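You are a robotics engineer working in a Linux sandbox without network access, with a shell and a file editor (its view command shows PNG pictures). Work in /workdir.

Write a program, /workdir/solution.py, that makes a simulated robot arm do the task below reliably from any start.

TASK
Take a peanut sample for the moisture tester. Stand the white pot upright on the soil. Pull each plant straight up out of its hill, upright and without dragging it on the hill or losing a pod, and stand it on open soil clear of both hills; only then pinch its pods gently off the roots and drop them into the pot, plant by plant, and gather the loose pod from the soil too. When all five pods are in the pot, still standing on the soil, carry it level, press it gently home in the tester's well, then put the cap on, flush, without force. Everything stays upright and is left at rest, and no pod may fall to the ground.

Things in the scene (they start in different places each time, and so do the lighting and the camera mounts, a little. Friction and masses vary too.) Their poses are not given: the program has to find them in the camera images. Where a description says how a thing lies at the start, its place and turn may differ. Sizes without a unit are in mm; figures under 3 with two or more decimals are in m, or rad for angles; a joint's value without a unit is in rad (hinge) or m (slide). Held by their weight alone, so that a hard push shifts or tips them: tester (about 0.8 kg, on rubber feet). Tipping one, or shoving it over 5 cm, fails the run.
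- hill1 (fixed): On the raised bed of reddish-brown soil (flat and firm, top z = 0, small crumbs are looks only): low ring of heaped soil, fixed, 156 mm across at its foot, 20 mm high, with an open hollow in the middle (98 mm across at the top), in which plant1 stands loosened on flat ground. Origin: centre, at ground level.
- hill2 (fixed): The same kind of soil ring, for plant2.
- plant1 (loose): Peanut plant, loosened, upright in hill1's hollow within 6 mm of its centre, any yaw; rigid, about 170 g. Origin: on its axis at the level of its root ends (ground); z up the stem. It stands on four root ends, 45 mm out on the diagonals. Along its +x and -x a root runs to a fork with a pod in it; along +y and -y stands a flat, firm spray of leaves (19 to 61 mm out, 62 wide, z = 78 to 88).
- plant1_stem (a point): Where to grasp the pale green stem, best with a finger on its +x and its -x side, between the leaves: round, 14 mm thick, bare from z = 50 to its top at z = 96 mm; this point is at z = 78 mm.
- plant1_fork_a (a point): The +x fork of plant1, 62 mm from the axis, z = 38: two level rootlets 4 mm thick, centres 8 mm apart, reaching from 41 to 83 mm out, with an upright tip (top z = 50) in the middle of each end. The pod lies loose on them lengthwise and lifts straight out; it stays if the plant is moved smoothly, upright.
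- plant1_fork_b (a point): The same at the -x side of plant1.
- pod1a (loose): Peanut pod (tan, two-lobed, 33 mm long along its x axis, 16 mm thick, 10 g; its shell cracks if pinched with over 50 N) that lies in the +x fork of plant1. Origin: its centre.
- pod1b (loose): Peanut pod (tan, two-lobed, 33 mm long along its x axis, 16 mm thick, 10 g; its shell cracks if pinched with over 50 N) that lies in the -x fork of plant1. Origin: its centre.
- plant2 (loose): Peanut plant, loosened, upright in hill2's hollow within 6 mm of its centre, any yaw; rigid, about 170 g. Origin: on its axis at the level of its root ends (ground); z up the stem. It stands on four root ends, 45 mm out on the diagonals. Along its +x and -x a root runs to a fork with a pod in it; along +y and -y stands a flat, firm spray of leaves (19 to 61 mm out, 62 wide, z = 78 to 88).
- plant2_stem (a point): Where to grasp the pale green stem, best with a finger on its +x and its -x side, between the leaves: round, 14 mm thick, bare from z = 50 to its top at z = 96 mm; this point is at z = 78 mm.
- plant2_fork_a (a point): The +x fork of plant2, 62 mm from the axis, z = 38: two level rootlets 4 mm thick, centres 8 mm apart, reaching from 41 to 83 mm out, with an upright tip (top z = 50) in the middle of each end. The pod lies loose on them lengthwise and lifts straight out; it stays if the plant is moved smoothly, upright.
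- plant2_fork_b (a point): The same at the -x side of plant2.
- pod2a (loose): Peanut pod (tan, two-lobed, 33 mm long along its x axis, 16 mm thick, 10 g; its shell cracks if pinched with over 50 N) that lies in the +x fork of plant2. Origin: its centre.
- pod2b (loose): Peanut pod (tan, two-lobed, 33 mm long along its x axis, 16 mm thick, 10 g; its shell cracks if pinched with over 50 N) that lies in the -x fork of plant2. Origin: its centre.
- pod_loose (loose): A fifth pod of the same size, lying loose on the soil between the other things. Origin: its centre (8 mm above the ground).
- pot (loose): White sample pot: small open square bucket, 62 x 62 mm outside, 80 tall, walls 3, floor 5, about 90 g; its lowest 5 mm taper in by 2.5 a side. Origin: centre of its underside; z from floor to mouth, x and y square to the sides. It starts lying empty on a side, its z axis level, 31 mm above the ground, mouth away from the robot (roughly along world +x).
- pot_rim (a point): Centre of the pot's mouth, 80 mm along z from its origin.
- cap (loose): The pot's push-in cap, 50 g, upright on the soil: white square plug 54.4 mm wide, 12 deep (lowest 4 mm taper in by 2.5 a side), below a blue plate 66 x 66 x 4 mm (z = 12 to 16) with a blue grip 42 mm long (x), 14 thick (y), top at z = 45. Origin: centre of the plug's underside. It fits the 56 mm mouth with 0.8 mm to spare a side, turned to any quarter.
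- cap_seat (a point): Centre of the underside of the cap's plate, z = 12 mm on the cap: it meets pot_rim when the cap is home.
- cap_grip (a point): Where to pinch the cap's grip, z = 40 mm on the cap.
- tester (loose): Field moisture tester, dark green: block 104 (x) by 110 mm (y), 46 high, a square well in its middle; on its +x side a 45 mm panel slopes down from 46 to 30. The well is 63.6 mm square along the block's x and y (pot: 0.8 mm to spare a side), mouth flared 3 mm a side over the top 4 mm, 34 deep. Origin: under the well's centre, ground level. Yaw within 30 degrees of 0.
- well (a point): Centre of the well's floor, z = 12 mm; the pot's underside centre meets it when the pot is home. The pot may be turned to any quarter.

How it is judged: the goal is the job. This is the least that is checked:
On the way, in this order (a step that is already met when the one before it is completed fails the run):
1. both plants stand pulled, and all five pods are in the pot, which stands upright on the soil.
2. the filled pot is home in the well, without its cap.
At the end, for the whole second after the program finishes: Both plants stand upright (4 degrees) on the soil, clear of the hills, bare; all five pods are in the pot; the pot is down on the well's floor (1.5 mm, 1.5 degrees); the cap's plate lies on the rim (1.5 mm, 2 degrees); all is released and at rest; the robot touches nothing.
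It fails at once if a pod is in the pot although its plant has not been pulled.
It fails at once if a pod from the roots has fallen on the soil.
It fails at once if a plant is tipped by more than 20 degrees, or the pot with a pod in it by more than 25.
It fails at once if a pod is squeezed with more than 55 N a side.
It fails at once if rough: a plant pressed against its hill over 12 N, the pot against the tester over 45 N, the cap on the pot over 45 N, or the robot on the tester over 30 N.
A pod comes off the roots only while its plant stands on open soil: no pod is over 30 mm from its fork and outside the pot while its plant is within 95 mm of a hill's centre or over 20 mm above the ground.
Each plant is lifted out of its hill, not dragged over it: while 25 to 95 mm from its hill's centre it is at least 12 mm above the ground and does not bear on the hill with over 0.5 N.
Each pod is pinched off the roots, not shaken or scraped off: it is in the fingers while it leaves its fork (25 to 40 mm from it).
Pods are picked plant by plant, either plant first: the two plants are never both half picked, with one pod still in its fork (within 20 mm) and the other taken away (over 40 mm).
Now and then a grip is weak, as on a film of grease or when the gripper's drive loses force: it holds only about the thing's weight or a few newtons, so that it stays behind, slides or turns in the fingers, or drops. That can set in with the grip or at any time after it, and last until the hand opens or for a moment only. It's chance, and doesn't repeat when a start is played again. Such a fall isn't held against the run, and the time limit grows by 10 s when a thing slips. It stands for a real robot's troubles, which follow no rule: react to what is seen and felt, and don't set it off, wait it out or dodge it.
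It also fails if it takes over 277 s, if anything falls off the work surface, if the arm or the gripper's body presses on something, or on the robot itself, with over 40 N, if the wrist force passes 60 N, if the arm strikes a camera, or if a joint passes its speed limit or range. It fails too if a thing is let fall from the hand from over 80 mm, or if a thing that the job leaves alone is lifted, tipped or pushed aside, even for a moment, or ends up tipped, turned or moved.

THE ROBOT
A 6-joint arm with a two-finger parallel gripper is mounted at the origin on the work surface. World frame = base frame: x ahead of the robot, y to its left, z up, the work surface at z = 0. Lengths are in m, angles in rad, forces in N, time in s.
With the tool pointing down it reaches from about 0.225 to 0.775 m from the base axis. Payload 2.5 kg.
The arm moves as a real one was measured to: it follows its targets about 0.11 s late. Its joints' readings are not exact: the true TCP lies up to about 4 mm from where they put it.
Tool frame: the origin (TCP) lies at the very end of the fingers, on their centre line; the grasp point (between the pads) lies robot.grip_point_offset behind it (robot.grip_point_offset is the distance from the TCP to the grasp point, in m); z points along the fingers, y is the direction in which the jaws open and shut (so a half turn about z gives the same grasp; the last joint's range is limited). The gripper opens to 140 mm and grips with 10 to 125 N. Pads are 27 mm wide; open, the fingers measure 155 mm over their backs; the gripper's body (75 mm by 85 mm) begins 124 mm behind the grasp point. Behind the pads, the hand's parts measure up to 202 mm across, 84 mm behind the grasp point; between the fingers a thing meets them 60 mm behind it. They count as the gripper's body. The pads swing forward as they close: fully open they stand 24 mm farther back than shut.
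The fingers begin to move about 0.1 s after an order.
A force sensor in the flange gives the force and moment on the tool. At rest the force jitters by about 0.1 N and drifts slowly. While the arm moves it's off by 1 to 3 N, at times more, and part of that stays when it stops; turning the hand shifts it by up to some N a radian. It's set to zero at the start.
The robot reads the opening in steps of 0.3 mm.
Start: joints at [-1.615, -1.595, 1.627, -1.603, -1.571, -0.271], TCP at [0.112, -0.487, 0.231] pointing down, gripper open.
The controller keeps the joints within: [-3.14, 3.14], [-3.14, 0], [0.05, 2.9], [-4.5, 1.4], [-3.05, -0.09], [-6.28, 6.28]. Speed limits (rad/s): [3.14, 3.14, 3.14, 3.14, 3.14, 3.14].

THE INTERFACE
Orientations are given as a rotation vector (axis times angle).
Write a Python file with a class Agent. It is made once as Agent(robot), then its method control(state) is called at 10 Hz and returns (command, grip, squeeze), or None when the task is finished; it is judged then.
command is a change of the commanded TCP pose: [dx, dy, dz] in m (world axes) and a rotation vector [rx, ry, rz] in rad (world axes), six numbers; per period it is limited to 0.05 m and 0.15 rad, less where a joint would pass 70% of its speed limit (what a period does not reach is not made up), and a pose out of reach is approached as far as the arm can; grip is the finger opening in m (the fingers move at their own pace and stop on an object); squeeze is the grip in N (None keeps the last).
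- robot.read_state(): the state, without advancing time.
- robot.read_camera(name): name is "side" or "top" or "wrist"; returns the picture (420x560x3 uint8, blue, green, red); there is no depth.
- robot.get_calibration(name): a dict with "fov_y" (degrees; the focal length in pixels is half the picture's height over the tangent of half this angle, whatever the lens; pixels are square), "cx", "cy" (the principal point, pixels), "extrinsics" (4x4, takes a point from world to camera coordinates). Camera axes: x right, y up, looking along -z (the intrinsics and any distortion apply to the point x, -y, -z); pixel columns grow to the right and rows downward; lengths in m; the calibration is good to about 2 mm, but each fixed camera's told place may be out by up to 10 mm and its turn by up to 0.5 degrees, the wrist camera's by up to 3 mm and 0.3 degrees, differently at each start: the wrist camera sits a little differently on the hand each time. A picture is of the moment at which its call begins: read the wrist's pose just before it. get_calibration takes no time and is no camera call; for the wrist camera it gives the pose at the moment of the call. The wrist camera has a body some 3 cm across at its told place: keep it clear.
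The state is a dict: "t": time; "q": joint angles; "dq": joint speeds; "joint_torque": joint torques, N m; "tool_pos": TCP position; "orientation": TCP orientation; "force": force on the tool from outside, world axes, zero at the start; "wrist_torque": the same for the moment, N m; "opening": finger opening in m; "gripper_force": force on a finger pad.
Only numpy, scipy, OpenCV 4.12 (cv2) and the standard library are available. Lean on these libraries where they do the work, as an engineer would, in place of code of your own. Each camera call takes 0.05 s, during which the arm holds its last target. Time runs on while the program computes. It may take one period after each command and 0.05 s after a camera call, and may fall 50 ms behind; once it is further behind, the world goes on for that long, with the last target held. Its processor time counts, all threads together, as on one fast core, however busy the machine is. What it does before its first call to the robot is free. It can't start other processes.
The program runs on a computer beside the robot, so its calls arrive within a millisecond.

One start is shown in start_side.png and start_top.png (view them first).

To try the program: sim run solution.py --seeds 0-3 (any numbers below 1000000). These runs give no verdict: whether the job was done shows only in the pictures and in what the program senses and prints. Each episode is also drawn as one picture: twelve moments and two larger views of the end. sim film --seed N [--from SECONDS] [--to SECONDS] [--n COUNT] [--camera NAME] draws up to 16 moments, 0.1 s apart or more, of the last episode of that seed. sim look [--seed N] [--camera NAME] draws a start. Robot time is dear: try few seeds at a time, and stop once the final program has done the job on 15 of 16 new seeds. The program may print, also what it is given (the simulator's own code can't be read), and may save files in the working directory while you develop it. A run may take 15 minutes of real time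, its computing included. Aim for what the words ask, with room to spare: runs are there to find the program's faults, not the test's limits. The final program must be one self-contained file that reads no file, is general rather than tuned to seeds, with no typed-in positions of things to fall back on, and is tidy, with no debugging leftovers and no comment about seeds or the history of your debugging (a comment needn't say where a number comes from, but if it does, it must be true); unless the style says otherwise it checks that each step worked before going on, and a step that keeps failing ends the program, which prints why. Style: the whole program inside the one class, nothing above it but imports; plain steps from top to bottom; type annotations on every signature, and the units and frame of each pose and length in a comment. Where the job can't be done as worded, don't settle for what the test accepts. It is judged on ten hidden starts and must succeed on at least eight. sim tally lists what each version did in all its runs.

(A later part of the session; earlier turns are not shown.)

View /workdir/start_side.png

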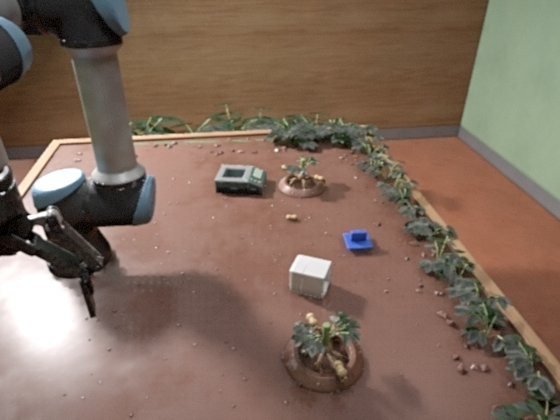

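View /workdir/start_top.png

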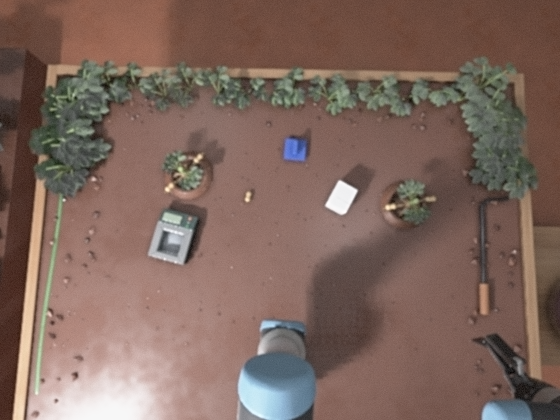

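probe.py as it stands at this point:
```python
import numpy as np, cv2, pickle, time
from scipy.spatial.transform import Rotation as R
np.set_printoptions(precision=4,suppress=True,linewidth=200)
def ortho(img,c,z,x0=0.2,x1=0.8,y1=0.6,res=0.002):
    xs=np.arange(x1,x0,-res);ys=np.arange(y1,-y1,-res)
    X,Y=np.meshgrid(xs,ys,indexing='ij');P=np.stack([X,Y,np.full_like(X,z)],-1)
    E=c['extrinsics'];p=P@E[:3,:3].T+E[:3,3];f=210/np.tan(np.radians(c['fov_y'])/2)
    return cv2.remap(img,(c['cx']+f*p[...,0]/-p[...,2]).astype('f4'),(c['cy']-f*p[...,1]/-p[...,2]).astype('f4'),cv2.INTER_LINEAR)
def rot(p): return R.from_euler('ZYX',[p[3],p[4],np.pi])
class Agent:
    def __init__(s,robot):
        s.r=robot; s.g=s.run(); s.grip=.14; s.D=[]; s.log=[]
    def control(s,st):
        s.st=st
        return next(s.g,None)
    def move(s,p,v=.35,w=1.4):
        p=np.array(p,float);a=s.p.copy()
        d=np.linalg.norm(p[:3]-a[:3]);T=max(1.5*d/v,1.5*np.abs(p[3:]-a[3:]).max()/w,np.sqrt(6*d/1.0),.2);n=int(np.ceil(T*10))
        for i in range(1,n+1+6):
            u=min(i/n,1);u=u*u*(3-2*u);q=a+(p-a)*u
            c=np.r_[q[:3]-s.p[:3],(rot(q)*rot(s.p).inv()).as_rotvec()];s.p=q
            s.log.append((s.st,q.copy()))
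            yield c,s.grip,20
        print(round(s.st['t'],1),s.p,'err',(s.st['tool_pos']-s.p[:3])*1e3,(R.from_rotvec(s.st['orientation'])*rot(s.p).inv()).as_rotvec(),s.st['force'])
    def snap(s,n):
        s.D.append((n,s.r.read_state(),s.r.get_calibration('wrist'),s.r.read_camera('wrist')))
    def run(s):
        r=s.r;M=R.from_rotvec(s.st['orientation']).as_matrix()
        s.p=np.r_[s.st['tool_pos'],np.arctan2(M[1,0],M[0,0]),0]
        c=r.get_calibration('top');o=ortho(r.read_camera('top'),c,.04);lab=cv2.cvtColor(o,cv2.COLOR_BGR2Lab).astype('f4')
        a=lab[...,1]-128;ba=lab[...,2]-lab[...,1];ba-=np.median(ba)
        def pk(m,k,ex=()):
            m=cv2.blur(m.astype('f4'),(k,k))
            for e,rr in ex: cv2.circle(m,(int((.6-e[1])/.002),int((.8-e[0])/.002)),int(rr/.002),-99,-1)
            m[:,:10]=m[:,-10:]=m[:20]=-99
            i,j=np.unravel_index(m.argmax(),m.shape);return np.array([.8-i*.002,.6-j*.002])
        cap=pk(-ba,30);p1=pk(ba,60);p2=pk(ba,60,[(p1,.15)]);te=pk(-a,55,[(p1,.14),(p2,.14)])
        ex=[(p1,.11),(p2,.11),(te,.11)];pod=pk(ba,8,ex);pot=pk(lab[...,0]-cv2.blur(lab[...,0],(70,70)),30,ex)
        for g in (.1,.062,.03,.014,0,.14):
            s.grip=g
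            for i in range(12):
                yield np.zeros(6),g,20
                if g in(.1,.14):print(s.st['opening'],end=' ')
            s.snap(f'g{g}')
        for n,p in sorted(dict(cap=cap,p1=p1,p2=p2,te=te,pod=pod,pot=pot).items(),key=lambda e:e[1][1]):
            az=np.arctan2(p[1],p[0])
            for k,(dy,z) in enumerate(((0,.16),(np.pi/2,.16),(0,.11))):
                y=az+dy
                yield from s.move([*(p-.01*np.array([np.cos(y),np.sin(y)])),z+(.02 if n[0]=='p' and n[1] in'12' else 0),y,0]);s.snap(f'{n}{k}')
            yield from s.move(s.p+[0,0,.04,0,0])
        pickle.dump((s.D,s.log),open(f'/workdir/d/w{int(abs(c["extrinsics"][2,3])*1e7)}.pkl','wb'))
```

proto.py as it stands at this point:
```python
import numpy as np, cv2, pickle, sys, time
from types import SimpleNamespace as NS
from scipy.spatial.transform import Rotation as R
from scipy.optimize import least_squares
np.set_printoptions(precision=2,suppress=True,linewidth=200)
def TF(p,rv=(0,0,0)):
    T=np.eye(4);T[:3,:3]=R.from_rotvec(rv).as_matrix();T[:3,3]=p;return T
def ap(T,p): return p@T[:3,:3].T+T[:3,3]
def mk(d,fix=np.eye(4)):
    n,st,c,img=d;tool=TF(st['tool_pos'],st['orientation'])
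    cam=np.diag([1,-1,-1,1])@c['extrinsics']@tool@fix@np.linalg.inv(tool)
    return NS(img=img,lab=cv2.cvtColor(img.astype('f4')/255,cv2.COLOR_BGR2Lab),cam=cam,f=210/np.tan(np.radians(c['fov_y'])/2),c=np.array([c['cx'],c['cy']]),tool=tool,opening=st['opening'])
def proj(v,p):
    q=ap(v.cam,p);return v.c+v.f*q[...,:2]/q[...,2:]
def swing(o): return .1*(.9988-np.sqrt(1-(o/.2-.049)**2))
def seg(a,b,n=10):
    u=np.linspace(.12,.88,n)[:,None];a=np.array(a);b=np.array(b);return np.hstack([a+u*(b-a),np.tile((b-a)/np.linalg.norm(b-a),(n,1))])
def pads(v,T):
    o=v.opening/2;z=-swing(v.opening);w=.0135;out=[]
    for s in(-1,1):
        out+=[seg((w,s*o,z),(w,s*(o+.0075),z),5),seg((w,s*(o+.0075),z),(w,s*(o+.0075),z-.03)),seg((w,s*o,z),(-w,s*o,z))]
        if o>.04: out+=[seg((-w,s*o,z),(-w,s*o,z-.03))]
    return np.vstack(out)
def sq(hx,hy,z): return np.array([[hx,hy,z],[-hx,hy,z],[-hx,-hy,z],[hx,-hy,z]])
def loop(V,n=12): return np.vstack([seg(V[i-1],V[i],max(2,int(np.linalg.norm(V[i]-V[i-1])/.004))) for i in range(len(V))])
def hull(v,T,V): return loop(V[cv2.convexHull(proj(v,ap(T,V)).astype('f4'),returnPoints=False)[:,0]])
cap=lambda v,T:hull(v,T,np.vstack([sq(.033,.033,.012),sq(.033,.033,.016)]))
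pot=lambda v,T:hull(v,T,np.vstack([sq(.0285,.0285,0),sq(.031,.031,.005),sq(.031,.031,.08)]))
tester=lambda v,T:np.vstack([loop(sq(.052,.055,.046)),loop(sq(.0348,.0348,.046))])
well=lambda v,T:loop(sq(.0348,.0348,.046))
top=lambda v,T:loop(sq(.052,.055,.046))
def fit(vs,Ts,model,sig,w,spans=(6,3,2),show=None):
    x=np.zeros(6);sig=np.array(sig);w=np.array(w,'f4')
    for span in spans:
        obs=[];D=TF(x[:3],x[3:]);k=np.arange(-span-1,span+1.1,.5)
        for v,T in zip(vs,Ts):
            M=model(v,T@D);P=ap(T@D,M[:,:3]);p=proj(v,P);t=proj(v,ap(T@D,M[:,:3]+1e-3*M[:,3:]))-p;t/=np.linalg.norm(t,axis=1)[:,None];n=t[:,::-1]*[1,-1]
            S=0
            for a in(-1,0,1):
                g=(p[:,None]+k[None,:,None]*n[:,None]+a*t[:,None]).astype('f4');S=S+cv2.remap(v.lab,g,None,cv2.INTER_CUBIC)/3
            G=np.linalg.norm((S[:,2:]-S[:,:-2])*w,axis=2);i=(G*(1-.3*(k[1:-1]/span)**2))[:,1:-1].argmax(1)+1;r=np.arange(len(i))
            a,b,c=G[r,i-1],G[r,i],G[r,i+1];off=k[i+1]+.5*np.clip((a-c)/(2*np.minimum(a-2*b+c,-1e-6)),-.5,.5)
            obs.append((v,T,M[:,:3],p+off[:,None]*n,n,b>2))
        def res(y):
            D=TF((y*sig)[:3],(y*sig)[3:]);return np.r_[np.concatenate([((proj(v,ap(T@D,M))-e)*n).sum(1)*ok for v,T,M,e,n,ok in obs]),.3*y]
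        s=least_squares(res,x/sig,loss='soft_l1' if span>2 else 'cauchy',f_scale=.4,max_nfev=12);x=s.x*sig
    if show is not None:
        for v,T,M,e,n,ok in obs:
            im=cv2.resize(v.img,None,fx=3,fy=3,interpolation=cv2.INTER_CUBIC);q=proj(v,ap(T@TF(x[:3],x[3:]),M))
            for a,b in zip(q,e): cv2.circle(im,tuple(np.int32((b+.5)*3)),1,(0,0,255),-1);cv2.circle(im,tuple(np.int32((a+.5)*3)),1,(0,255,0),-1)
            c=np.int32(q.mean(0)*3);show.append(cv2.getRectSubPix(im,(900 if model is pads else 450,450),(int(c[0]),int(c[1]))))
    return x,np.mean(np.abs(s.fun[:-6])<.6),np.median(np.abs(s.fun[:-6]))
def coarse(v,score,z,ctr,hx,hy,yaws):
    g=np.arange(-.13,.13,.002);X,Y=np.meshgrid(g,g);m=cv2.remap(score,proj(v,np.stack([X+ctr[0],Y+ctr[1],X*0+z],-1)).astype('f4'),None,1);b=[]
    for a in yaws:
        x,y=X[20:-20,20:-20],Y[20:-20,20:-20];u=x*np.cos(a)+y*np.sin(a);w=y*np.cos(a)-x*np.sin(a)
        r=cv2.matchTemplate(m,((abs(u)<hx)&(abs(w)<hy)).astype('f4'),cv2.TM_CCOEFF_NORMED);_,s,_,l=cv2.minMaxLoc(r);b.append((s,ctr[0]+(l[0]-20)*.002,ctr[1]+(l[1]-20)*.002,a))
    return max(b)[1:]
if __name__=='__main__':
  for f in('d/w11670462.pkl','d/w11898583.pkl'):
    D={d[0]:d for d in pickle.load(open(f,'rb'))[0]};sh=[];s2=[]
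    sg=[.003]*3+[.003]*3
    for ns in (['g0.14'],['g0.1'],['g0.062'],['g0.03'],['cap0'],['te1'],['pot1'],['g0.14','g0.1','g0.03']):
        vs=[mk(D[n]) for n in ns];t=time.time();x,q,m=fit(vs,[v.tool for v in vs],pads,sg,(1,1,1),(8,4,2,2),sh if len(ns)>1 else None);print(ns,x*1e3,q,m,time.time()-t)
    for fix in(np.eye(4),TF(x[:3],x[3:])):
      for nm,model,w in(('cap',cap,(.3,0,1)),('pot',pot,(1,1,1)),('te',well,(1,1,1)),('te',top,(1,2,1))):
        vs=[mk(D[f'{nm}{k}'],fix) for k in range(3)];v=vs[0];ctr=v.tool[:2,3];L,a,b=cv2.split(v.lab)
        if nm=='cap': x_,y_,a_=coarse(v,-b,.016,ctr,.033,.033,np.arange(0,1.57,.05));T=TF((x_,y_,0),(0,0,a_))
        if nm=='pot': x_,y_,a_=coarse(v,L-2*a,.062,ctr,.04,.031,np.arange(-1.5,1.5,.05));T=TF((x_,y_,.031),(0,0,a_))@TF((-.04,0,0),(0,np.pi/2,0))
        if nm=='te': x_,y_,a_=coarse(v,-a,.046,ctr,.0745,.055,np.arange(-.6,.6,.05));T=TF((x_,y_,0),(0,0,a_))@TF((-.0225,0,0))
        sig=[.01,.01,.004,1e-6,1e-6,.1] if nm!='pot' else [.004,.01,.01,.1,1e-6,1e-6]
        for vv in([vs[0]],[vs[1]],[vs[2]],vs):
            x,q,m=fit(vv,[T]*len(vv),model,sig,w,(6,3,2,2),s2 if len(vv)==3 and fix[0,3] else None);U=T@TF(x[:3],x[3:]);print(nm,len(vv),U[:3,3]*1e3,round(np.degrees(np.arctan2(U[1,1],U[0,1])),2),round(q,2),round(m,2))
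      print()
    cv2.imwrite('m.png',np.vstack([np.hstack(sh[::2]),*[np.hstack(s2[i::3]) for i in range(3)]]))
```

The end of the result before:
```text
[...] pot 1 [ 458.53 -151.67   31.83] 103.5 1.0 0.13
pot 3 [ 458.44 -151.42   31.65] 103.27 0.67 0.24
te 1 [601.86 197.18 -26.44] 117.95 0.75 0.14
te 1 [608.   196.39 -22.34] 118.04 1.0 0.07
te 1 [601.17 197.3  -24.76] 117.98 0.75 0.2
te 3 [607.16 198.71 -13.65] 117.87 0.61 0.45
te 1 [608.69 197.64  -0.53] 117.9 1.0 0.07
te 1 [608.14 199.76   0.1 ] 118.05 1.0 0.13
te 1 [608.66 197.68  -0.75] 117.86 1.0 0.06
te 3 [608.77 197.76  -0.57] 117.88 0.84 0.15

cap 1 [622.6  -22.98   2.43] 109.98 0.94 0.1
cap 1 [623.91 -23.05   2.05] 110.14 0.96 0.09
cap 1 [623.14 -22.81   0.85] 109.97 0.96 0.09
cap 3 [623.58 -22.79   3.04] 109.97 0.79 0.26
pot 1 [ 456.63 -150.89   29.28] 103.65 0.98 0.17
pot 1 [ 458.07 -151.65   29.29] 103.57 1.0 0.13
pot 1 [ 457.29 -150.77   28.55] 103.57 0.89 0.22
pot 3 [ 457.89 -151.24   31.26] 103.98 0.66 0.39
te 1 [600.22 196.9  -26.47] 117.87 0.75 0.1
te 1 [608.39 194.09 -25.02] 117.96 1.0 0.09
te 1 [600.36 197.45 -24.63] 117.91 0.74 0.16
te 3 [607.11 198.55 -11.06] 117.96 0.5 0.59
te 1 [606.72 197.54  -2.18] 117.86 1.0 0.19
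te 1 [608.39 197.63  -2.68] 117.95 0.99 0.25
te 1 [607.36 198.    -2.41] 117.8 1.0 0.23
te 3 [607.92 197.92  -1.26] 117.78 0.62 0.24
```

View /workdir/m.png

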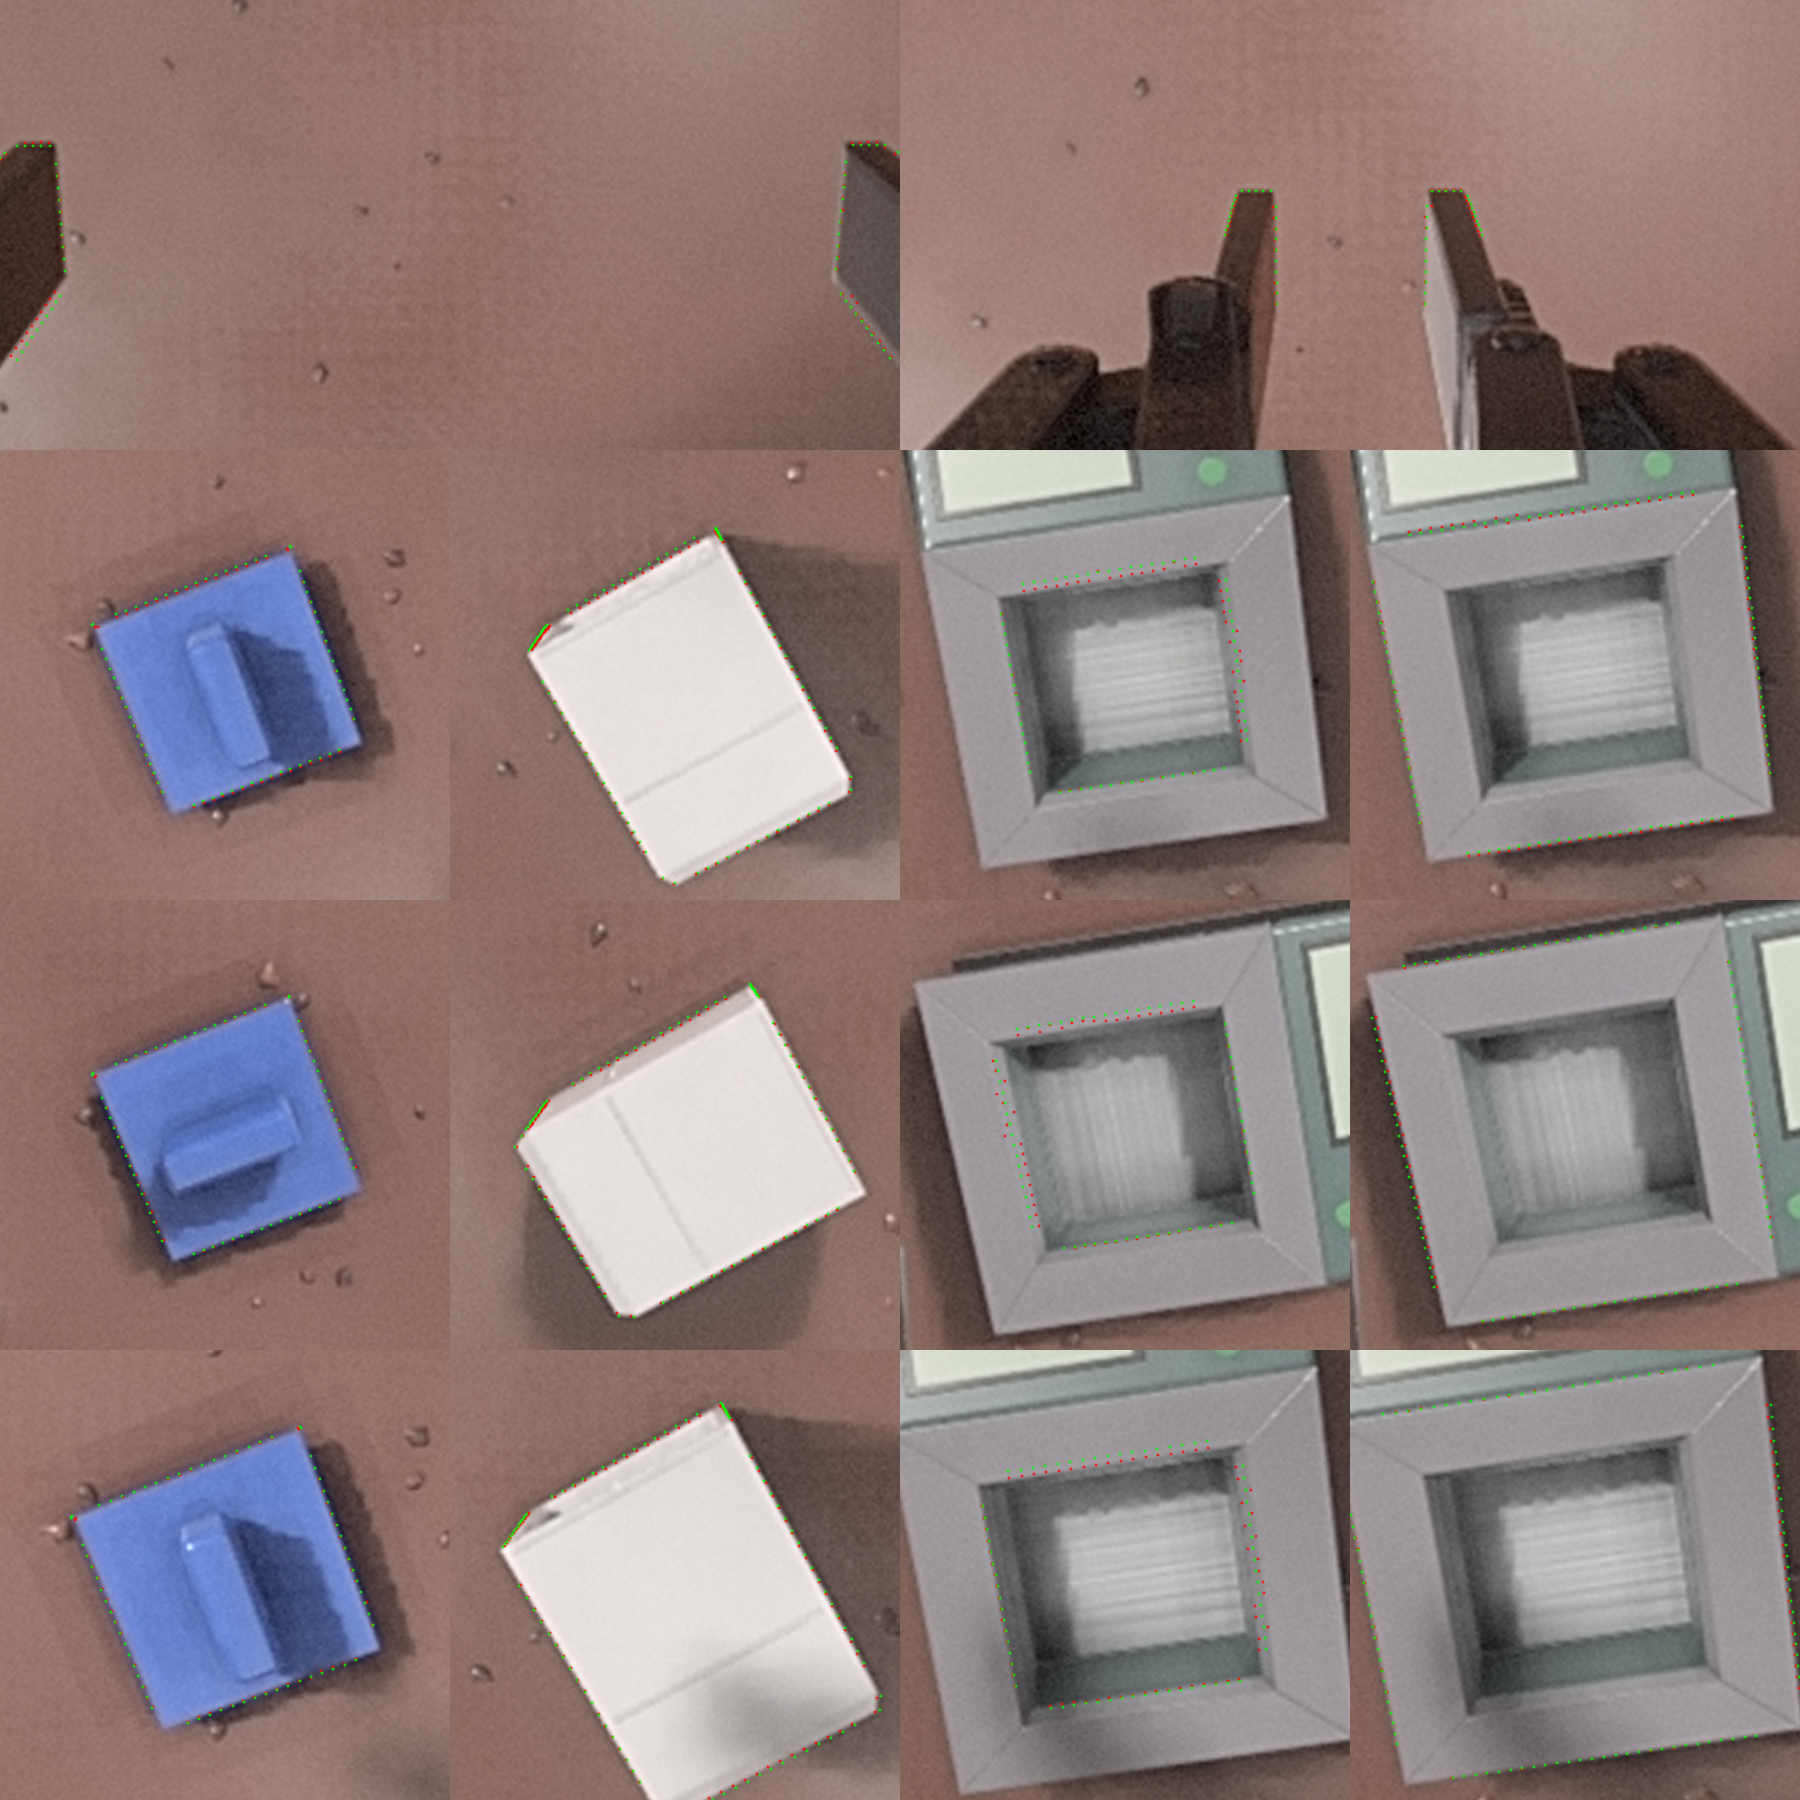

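```bash
cd /workdir; cat > ba.py <<'E'
from proto import *
def tracks(D,nm):
    vs=[mk(D[f'{nm}{k}']) for k in range(3)];ctr=vs[0].tool[:2,3];g=np.arange(-.28,.28,.0008);X,Y=np.meshgrid(g,g);P=np.stack([X+ctr[0],Y+ctr[1],X*0+.002],-1);O=[];M=1
    for v in vs:
        uv=proj(v,P).astype('f4');L=v.lab[...,0];o=cv2.remap((L-cv2.GaussianBlur(L,(0,0),5))*4+128,uv,None,cv2.INTER_CUBIC);O.append(np.clip(o,0,255).astype('u1'))
        a=cv2.blur(v.lab,(7,7));m=((a[...,1]>8)&(a[...,0]>32)&(abs(a[...,2]-a[...,1])<7)).astype('u1');m[:3]=m[-3:]=0;m[:,:3]=m[:,-3:]=0;M=M*cv2.remap(cv2.erode(m,np.ones((19,19))),uv,None,0)
    p=cv2.goodFeaturesToTrack(O[0],80,.03,12,mask=M);out=[p[:,0]];ok=True
    for o in O[1:]:
        q,s,e=cv2.calcOpticalFlowPyrLK(O[0],o,p,None,winSize=(17,17),maxLevel=1);b,s2,_=cv2.calcOpticalFlowPyrLK(o,O[0],q,None,winSize=(17,17),maxLevel=1);ok=ok&(s[:,0]>0)&(np.linalg.norm(b-p,axis=2)[:,0]<.3)&(e[:,0]<12);out.append(q[:,0])
    return vs,[proj(v,np.c_[q[ok]*.0008-.28+ctr,np.full(ok.sum(),.002)]) for v,q in zip(vs,out)]
def solve(D):
    S=[tracks(D,n) for n in('cap','pot','te','pod')];print([len(s[1][0]) for s in S])
    def res(x):
        F=TF(x[:3],x[3:6]);r=[x[:6]/.003*.05]
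        for j,(vs,uv) in enumerate(S):
            C=[];Dd=[]
            for v,u in zip(vs,uv):
                W=np.linalg.inv(v.cam@v.tool@F@np.linalg.inv(v.tool));d=(u-v.c)/v.f;d=d*(1+x[6]*(d**2).sum(1,keepdims=True));d=np.c_[d,np.ones(len(d))]@W[:3,:3].T;Dd.append(d/np.linalg.norm(d,axis=1)[:,None]);C.append(W[:3,3])
            A=[np.eye(3)-d[:,:,None]*d[:,None] for d in Dd];P=np.linalg.solve(sum(A),sum(a@c for a,c in zip(A,C))[...,None])[...,0]
            r+=[(np.einsum('nij,nj->ni',a,P-c)*1e3).ravel() for a,c in zip(A,C)]
            r.append((P[:,2]-x[7+3*j]-(P[:,:2]-vs[0].tool[:2,3])@x[8+3*j:10+3*j])*1e3*.15)
        return np.concatenate(r)
    s=least_squares(res,np.zeros(19),loss='cauchy',f_scale=.15,x_scale=1e-3);print(s.x[:7]*1e3,s.x[7:].reshape(4,3).T*1e3,np.median(abs(s.fun)));return s.x
if __name__=='__main__':
  for f in('d/w11670462.pkl','d/w11898583.pkl'):
    D={d[0]:d for d in pickle.load(open(f,'rb'))[0]};x=solve(D);F=TF(x[:3],x[3:6])
    for n in('g0.14','cap0','g0.1','g0.062','g0.03','g0.014'):
        v=mk(D[n],F);y,q,m=fit([v],[v.tool],pads,[.003,.003,.003 if v.opening>.05 else 1e-5]+[1e-6]*3,(1,1,1),(8,4,2,2));print(n,y[:3]*1e3,q,m)
    for nm,model,w in(('cap',cap,(.3,0,1)),('te',top,(1,2,1))):
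        vs=[mk(D[f'{nm}{k}'],F) for k in range(3)];v=vs[0];ctr=v.tool[:2,3];L,a,b=cv2.split(v.lab)
        if nm=='cap': x_,y_,a_=coarse(v,-b,.016,ctr,.033,.033,np.arange(0,1.57,.05));T=TF((x_,y_,0),(0,0,a_))
        if nm=='te': x_,y_,a_=coarse(v,-a,.046,ctr,.0745,.055,np.arange(-.6,.6,.05));T=TF((x_,y_,0),(0,0,a_))@TF((-.0225,0,0))
        for vv in([vs[0]],[vs[1]],[vs[2]],vs):
            x,q,m=fit(vv,[T]*len(vv),model,[.01,.01,.004,1e-6,1e-6,.1],w,(6,3,2,2));U=T@TF(x[:3],x[3:]);print(nm,len(vv),U[:3,3]*1e3,round(np.degrees(np.arctan2(U[1,1],U[0,1])),2),round(q,2),round(m,2))
E
python3 ba.py
```

```text
[29, 26, 10, 23]
[  2.28  -0.01  -0.05   1.1   -1.44   0.31 -10.06] [[-5.65 -4.75 -5.85 -5.26]
 [-7.53 -3.61 -5.6  -7.23]
 [-1.76  5.09  2.97  1.14]] 0.034748153633333084
g0.14 [ 0.23  0.09 -0.65] 0.4142857142857143 1.2075047129734375
cap0 [ 1.47 -0.1  -1.4 ] 0.5285714285714286 0.3830639704695879
g0.1 [ 0.04  0.   -1.  ] 0.5571428571428572 0.4674383615630823
g0.062 [-1.07 -0.06  3.7 ] 0.78 0.13980468044521382
g0.03 [-0.2  -0.28  0.  ] 0.76 0.19029176483546906
g0.014 [-0.21 -0.22  0.  ] 0.72 0.3264250184568185
cap 1 [629.36  13.09   3.6 ] 165.15 0.93 0.1
cap 1 [627.81  14.43   3.1 ] 165.24 0.94 0.08
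cap 1 [629.33  13.09   1.86] 165.23 0.94 0.08
cap 3 [628.55  13.32  -0.71] 165.17 0.64 0.44
te 1 [609.28 197.4   -2.58] 118.67 0.99 0.06
te 1 [608.43 197.76  -2.69] 118.75 1.0 0.08
te 1 [609.33 197.41  -2.92] 118.68 0.99 0.09
te 3 [608.88 197.3   -3.57] 118.7 0.91 0.24
[29, 27, 12, 25]
[ 0.46  0.94  0.01 -1.16  0.7   0.22 -7.24] [[-2.75 -2.23 -2.64 -1.93]
 [-3.36 -1.15 -3.74 -4.37]
 [ 1.84  2.98 -1.4   2.79]] 0.03937938148990369
g0.14 [-0.06  0.1  -3.04] 0.4857142857142857 0.9833743005175416
cap0 [-0.58 -0.11 -3.16] 0.5857142857142857 0.408968923272225
g0.1 [ 0.03 -0.01 -3.34] 0.5714285714285714 0.33960647606049643
g0.062 [-1.19 -0.05  0.24] 0.74 0.1895126006745
g0.03 [-1.08  0.   -0.  ] 0.92 0.20578465772973759
g0.014 [-1.07 -0.11  0.  ] 0.92 0.27711001118885137
cap 1 [624.45 -22.35   5.11] 109.99 0.94 0.11
cap 1 [623.27 -21.19   4.76] 110.2 0.96 0.09
cap 1 [624.33 -22.41   3.5 ] 110.08 0.97 0.11
cap 3 [623.66 -22.16   1.58] 110.09 0.69 0.26
te 1 [607.83 198.48  -0.46] 117.93 1.0 0.06
te 1 [607.3  198.89   0.22] 118.07 1.0 0.13
te 1 [607.85 198.48  -0.71] 117.88 1.0 0.06
te 3 [607.61 198.4   -0.96] 117.94 0.94 0.11
```

```bash
cd /workdir; python3 - <<'E'
s=open('probe.py').read()
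s=s[:s.index("        for g in (.1,")]+'''        t=time.time()
        for i in range(5): r.read_camera('wrist')
        print('cam',(time.time()-t)/5)
        s.grip=.016
        t=time.time()
        yield from s.move([.33,-.2,.012,-.5,0])
        print('real',time.time()-t)
        f0=s.st['force'][2]
        for i in range(80):
            yield np.array([0,0,-.0003,0,0,0]),s.grip,20
            s.p[2]-=.0003;f=s.st['force'][2]-f0
            print(round(s.p[2]*1e3,2),round(s.st['tool_pos'][2]*1e3,2),round(f,1),end=' | ')
            if f>8:break
        for i in range(6):
            yield np.zeros(6),s.grip,20
            print(round(s.st['tool_pos'][2]*1e3,2),round(s.st['force'][2]-f0,1))
        yield from s.move(s.p+[0,0,.02,0,0])
'''
open('probe2.py','w').write(s)
from proto import *
for f in('d/w11670462.pkl','d/w11898583.pkl'):
    D={d[0]:d for d in pickle.load(open(f,'rb'))[0]}
    def tips(v,T):
        o=v.opening/2;z=-swing(v.opening);w=.0135
        return np.vstack([e for s in(-1,1) for e in(seg((w,s*o,z),(w,s*(o+.0075),z),8),seg((w,s*o,z),(-w,s*o,z)))])
    for n in D:
        v=mk(D[n]);v.lab=cv2.cvtColor(v.img,cv2.COLOR_BGR2YCrCb).astype('f4')/2.5
        y,q,m=fit([v],[v.tool],tips,[.003]*3+[1e-6]*3,(1,2,1),(8,4,2));print(n,y[:3]*1e3,round(q,2),end='; ')
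    print('\n')
E
time sim run probe2.py --seeds 5
```

```text
g0.1 [ 2.64  0.03 -1.3 ] 0.97; g0.062 [ 2.08 -0.35  0.75] 0.89; g0.03 [ 2.76 -0.27 -2.24] 0.86; g0.014 [ 3.53 -0.14 -4.97] 0.94; g0 [2.   0.21 0.45] 0.78; g0.14 [ 2.64  0.07 -0.71] 0.97; p10 [ 2.56 -0.04 -0.38] 0.94; p11 [ 1.94 -0.13 -0.02] 0.97; p12 [ 2.56 -0.   -0.4 ] 0.97; pot0 [ 2.71  0.08 -0.73] 0.81; pot1 [ 2.03 -0.01 -0.24] 0.89; pot2 [ 2.35 -0.46  0.35] 0.78; cap0 [ 2.41 -0.13 -1.37] 0.86; cap1 [ 2.2  -0.38 -0.86] 0.94; cap2 [ 2.7  -0.16 -1.46] 0.75; pod0 [ 2.18  0.04 -0.79] 0.97; pod1 [ 2.23 -0.37 -0.84] 0.86; pod2 [ 2.2   0.06 -0.8 ] 0.94; te0 [ 1.91 -0.59  0.03] 0.94; te1 [ 2.34 -0.36 -0.98] 0.92; te2 [ 2.35 -0.15 -1.36] 0.83; p20 [ 1.9  -0.13  0.11] 0.97; p21 [ 2.66 -0.37 -0.75] 0.94; p22 [ 1.95 -0.14 -0.09] 0.97; 

g0.1 [ 0.69  1.   -3.65] 1.0; g0.062 [-0.12  0.62 -1.52] 0.86; g0.03 [ 0.54  0.8  -3.63] 0.97; g0.014 [ 1.34  0.71 -6.52] 0.94; g0 [-0.45  1.58 -0.15] 0.78; g0.14 [ 0.6   1.05 -3.11] 0.94; p10 [ 0.56  1.05 -3.03] 0.97; p11 [-0.09  0.69 -2.13] 0.92; p12 [ 0.58  1.04 -3.05] 0.94; pot0 [ 0.68  0.95 -3.32] 0.83; pot1 [-0.06  0.87 -2.26] 0.97; pot2 [ 0.67  0.99 -3.24] 0.89; cap0 [ 0.6   0.92 -3.12] 0.72; cap1 [ 0.09  0.77 -2.7 ] 0.92; cap2 [ 0.82  0.88 -3.64] 0.75; pod0 [ 0.28  1.02 -3.18] 0.94; pod1 [ 0.45  0.8  -3.7 ] 0.92; pod2 [ 0.41  1.03 -3.13] 0.92; te0 [ 0.42  0.85 -3.81] 0.89; te1 [ 0.21  0.53 -3.17] 0.94; te2 [-0.1   0.46 -2.22] 0.86; p20 [-0.14  0.74 -2.27] 0.92; p21 [ 0.48  0.55 -3.06] 0.97; p22 [-0.17  0.71 -2.1 ] 0.97; 

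seed 5: ran (10.5 s)
  peaks (forces smoothed over 0.04 s; joint_speed as a share of its limit): {'wrist_N': 28.52, 'joint_speed': 0.2}
  printed:
    cam 1.1047171592712401
    2.8 [ 0.33  -0.2    0.012 -0.5    0.   ] err [ 0.0022 -0.0014  0.0033] [-0. -0. -0.] [-1.2118 -1.7078  0.6425]
    real 7.764460802078247
    11.7 11.94 0.2 | 11.4 11.7 -0.2 | 11.1 11.41 -0.0 | 10.8 11.1 0.0 | 10.5 10.81 0.3 | 10.2 10.5 -0.2 | 9.9 10.2 -0.8 | 9.6 9.9 -0.7 | 9.3 9.6 -0.6 | 9.0 9.3 -0.5 | 8.7 9.0 -0.9 | 8.4 8.71 -0.6 | 8.1 8.4 0.1 | 7.8 8.11 -0.2 | 7.5 7.8 -0.1 | 7.2 7.51 0.2 | 6.9 7.2 -0.0 | 6.6 6.91 0.3 | 6.3 6.6 0.5 | 6.0 6.31 -0.4 | 5.7 6.0 -0.0 | 5.4 5.71 0.2 | 5.1 5.41 -0.1 | 4.8 5.11 0.3 | 4.5 4.8 -0.1 | 4.2 4.5 -0.5 | 3.9 4.2 -0.1 | 3.6 3.9 -0.5 | 3.3 3.6 -0.6 | 3.0 3.31 -0.2 | 2.7 3.01 -0.2 | 2.4 2.7 0.0 | 2.1 2.4 -0.1 | 1.8 2.1 -0.3 | 1.5 1.8 -0.2 | 1.2 1.5 -0.4 | 0.9 1.2 -0.2 | 0.6 0.9 -0.5 | 0.3 0.6 -0.1 | 0.0 0.3 -0.3 | -0.3 0.0 -0.4 | -0.6 -0.3 -0.5 | -0.9 -0.59 -0.5 | -1.2 -0.9 -0.2 | -1.5 -1.2 -0.5 | -1.8 -1.5 -0.3 | -2.1 -1.71 7.9 | -2.4 -1.78 18.3 | -1.82 25.1
    -1.82 25.6
    -1.82 25.5
    -1.82 25.4
    -1.82 25.3
    -1.82 25.3
    9.2 [ 0.33   -0.2     0.0176 -0.5     0.    ] err [-0.004  -0.0006 -0.0023] [-0.  0. -0.] [-0.7831 -1.7759 -0.0669]
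seed 5 drawn, picture: /workdir/pics/film_44_5.png
1 run

real	0m39.307s
user	0m0.089s
sys	0m0.013s
```

```bash
cd /workdir; cat > solution.py <<'E'
from collections.abc import Callable, Generator, Iterable, Sequence
from itertools import product
from types import SimpleNamespace
from typing import Any

import cv2
import numpy as np
from scipy.optimize import least_squares
from scipy.spatial.transform import Rotation


class Agent:
    """Takes a peanut sample: stands the pot, pulls and picks both plants, loads and caps the tester.

    Lengths are in m, angles in rad, forces in N and times in s, unless a comment says pixels.
    A "pose" is a 4x4 matrix from a thing's own frame to the world frame (the base frame).
    A "hand" is the TCP as [x, y, z, yaw, pitch] in the world frame. At pitch 0 the fingers point
    down and the camera lies towards yaw; a positive pitch leans the wrist over towards yaw.
    The steps are generators that yield one command per control period.
    """

    Steps = Generator[tuple[np.ndarray, float, float], None, Any]
    Outline = Callable[[SimpleNamespace, np.ndarray], np.ndarray]

    PERIOD = 0.1  # s
    TRIES = 4
    OPEN = 0.14  # finger opening
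    HOLD, LIGHT = 20.0, 11.0  # squeeze for carrying, and for setting down so that the pads give way
    TRAVEL_Z = 0.12  # world height at which the fingertips clear a plant
    WRIST_LENGTH = 0.36  # from the TCP back to the wrist's centre
    FORK = np.array([0.062, 0.0, 0.047])  # centre of the pod in the +x fork, plant frame
    WELL_FLOOR, TESTER_TOP, POT_HEIGHT, CAP_SEAT = 0.012, 0.046, 0.08, 0.012  # each in its own frame

    # Obstacles as upright prisms in their own frame: x, y, half x, half y, rounding, height.
    SHAPES = {
        "hill": [(0, 0, 0, 0, 0.078, 0.02)],
        "plant": [(0, 0, 0.031, 0.061, 0, 0.096), (0, 0, 0.083, 0.008, 0, 0.055)],
        "tester": [(0.0225, 0, 0.0745, 0.055, 0, 0.046)],
        "pot": [(0, 0, 0.031, 0.031, 0, 0.08)],
        "cap": [(0, 0, 0.033, 0.033, 0, 0.045)],
        "pod": [(0, 0, 0.0085, 0, 0.008, 0.016)],
    }
    # Looks from above: colour, world height, and patches (x, y, half x, half y) in the thing's frame.
    LOOKS = {
        "plant": [("green", 0.083, [(0, 0.04, 0.028, 0.021), (0, -0.04, 0.028, 0.021)]),
                  ("tan", 0.047, [(0.062, 0, 0.017, 0.008), (-0.062, 0, 0.017, 0.008)])],
        "tester": [("grey", 0.046, [(0.0225, 0, 0.0745, 0.055)]),
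                   ("green", 0.038, [(0.0745, 0, 0.0225, 0.055)])],
        "lying pot": [("white", 0.062, [(0, 0, 0.04, 0.031)])],
        "pot": [("white", 0.07, [(0, 0, 0.032, 0.032)])],
        "cap": [("blue", 0.016, [(0, 0, 0.033, 0.033)])],
        "pod": [("tan", 0.008, [(0, 0, 0.016, 0.007)])],
    }
    # How far a fit may move a thing: along x, y, z and about x, y, z; zero fixes that freedom.
    ON_GROUND = (0.01, 0.01, 0.004, 0, 0, 0.1)
    AT_KNOWN_HEIGHT = (0.01, 0.01, 0, 0, 0, 0.2)
    IN_FINGERS = (0.004, 0.001, 0.004, 0, 0.03, 0.01)

    class Slip(Exception):
        """The held thing has moved in the fingers or left them."""

    class Failure(Exception):
        """The job cannot go on."""

    def __init__(self, robot: Any) -> None:
        self.robot = robot
        self.state: dict[str, Any] = {}
        self.hand = np.zeros(5)  # the hand last aimed at
        self.sent = np.eye(4)  # the TCP pose that the controller is heading for
        self.grip, self.squeeze = self.OPEN, self.HOLD
        self.mount = np.eye(4)  # correction of the wrist camera's told place, tool frame
        self.scene: dict[str, np.ndarray] = {}  # pose of each thing, by name
        self.soundings: list[np.ndarray] = []  # world points at which the ground has been measured
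        self.held: SimpleNamespace | None = None
        self.in_pot = 0
        self.steps = self.job()

    def control(self, state: dict[str, Any]) -> tuple[np.ndarray, float, float] | None:
        self.state = state
        try:
            return next(self.steps, None)
        except self.Failure as failure:
            self.say(f"stopped: {failure}")
            return None

    def say(self, text: str) -> None:
        print(f"{self.state['t']:6.1f} s  {text}")

    # ------------------------------------------------------------------ the job

    def job(self) -> Steps:
        self.sent = self.tool_pose(self.state)
        self.hand = np.r_[self.sent[:3, 3], self.yaw_of(self.sent), 0.0]
        self.survey()
        yield from self.calibrate_camera()
        yield from self.stand_pot()
        yield from self.gather_pod()
        for number in sorted("12", key=self.distance_to_pot, reverse=True):
            yield from self.pull_plant("plant" + number, "hill" + number)
            yield from self.pick_plant("plant" + number)
        yield from self.gather_strays()
        yield from self.load_tester()
        yield from self.cap_pot()
        yield from self.wait(3)
        self.say("done: five pods in the capped pot, home in the tester")

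    def survey(self) -> None:
        """Find everything roughly in the top camera's picture."""
        view = self.view("top")
        half_turn, tester_turn = np.radians(np.arange(-90, 90, 10)), np.radians(np.arange(-35, 36, 5))
        for name, look, yaws in (("plant1", "plant", half_turn), ("plant2", "plant", half_turn),
                                 ("tester", "tester", tester_turn), ("cap", "cap", half_turn[:9]),
                                 ("pot", "lying pot", half_turn), ("pod", "pod", half_turn)):
            score, pose = self.locate(view, look, (0.47, 0), (0.29, 0.57), yaws, 0.003, list(self.scene))
            if score < 0.2:
                raise self.Failure(f"the top camera does not show the {look}")
            self.scene[name] = pose
        self.scene["hill1"], self.scene["hill2"] = self.scene["plant1"], self.scene["plant2"]

    def calibrate_camera(self) -> Steps:
        """Correct the wrist camera's told place from where it sees the fingertips."""
        shifts = []
        for opening in (self.OPEN, 0.12, 0.1):
            yield from self.open_to(opening)
            view = self.view("wrist")
            tips, quality = self.fit(view, self.fingertip_outline, view.tool, (0.003,) * 3 + (0,) * 3, (8, 4, 2))
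            if quality > 0.6:
                shifts.append((np.linalg.inv(view.tool) @ tips)[:3, 3])
        if not shifts:
            raise self.Failure("the wrist camera does not show the fingertips")
        self.mount = self.pose_at(np.median(shifts, axis=0))

    def stand_pot(self) -> Steps:
        """Turn the pot up by a quarter turn of the hand and stand it near the tester."""
        for _ in range(self.TRIES + 1):
            pot = yield from self.find_pot()
            if pot[2, 2] > 0.9:
                self.say("the pot stands upright")
                return
            start, end, lift = self.plan_pot_turn(pot)
            try:
                self.grip = 0.085
                yield from self.move(self.backed(start, 0.09))
                yield from self.move(start, 0.15)
                yield from self.grasp("pot", 0.062, self.pot_outline, pot)
                yield from self.move(start + [0, 0, lift, 0, 0], 0.15)
                self.watch()
                yield from self.move(end + [0, 0, lift, 0, 0], 0.3, 0.8)
                yield from self.settle()
                self.watch()
                yield from self.set_down(end[2])
            except self.Slip as slip:
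                self.say(f"{slip}; putting it down to start again")
                yield from self.put_down_slipped()
            yield from self.release(0.095, 0.08)
        raise self.Failure("the pot does not stand upright")

    def pull_plant(self, name: str, hill: str) -> Steps:
        """Lift a plant straight out of its hill and stand it on open soil."""
        for attempt in range(self.TRIES + 1):
            plant = yield from self.find_plant(name)
            if attempt == 0:
                self.scene[hill] = plant
            elif self.room(plant[:2, 3], [name]) > 0.095:
                self.say(f"{name} stands on open soil")
                return
            yield from self.move_plant(name)
        raise self.Failure(f"{name} does not come to stand on open soil")

    def move_plant(self, name: str) -> Steps:
        """Carry a plant by its stem to the best free place."""
        plant = self.scene[name]
        spot = self.plan_plant_spot(name)
        yaw = self.nearest_yaw(self.yaw_of(plant) + np.pi / 2, np.pi)
        stem_z = 0.058  # fingertips above the root ends
        self.grip = 0.04
        yield from self.move([*plant[:2, 3], plant[2, 3] + 0.11, yaw, 0])
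        yield from self.move([*plant[:2, 3], plant[2, 3] + stem_z, yaw, 0], 0.12)
        # The plant travels along the jaws' axis: if it slides down onto the hill, the pads keep it upright.
        way = spot - plant[:2, 3]
        heading = np.arctan2(way[1], way[0])
        for _ in range(self.TRIES):
            try:
                yield from self.grasp(name, 0.014, self.plant_outline, plant)
                here = self.held_pose()
                height = self.carry_height(here[:2, 3], spot, 0.088, [name]) + 0.016
                yaw = self.nearest_yaw(heading, np.pi, self.yaw_of(here))
                yield from self.carry(self.standing(here[:2, 3], self.yaw_of(here), height), 0.08)
                yield from self.carry(self.standing(here[:2, 3], yaw, height), 0.08)
                yield from self.carry(self.standing(spot, yaw, height), 0.16)
                yield from self.set_down(self.hand_for(self.standing(spot, yaw))[2])
                break
            except self.Slip as slip:
                self.say(f"{slip}; lowering it to grip it anew")
                plant, self.held, self.squeeze = self.held_pose(), None, self.LIGHT
                from_hill = min(np.linalg.norm(self.scene[hill][:2, 3] - self.hand[:2]) for hill in ("hill1", "hill2"))
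                on_hill = 0.008 < from_hill < 0.125
                plant = self.standing(self.hand[:2], self.yaw_of(plant), 0.021 if on_hill else 0.001)
                yield from self.move([*self.hand[:2], plant[2, 3] + stem_z, self.hand[3], 0], 0.05)
                if not on_hill or self.state["opening"] < 0.01:
                    self.scene[name] = plant
                    break
                yield from self.open_to(0.02)
        yield from self.release(0.04, 0.05)

    def pick_plant(self, name: str) -> Steps:
        """Pinch both pods off a standing plant and drop them into the pot."""
        for side in (1, -1):
            for attempt in range(self.TRIES + 1):
                plant = self.scene[name]
                fork = plant @ self.pose_at(self.FORK * [side, 1, 1])
                self.grip = 0.07
                view = yield from self.look(fork[:2, 3], self.nearest_yaw(self.yaw_of(plant), np.pi), 0.11)
                pod = self.pod_in_fork(view, fork)
                if pod is None:
                    self.say(f"a fork of {name} is bare")
                    break
                if attempt == self.TRIES:
                    raise self.Failure(f"a pod does not come off {name}")
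                hand = [*pod[:2, 3], pod[2, 3] - 0.009, self.nearest_yaw(self.yaw_of(pod), np.pi), 0]
                if (yield from self.take_pod(np.array(hand), 0.034)):
                    break

    def gather_pod(self) -> Steps:
        """Pick the pod that the scene lists off the ground and drop it into the pot."""
        rough = self.scene.pop("pod")
        self.grip = self.OPEN
        view = yield from self.look(rough[:2, 3], self.nearest_yaw(self.yaw_of(rough), np.pi), self.TRAVEL_Z)
        pod = self.stray_pod(view, rough[:2, 3], 0.04)
        if pod is None:
            self.say("no pod lies where one was expected")
            return
        hand, opening = self.plan_pod_grasp(pod)
        if hand is None:
            self.scene["pod"] = pod
            plant = min(("plant1", "plant2"), key=self.distance_to_pod)
            if self.distance_to_pod(plant) > 0.12:
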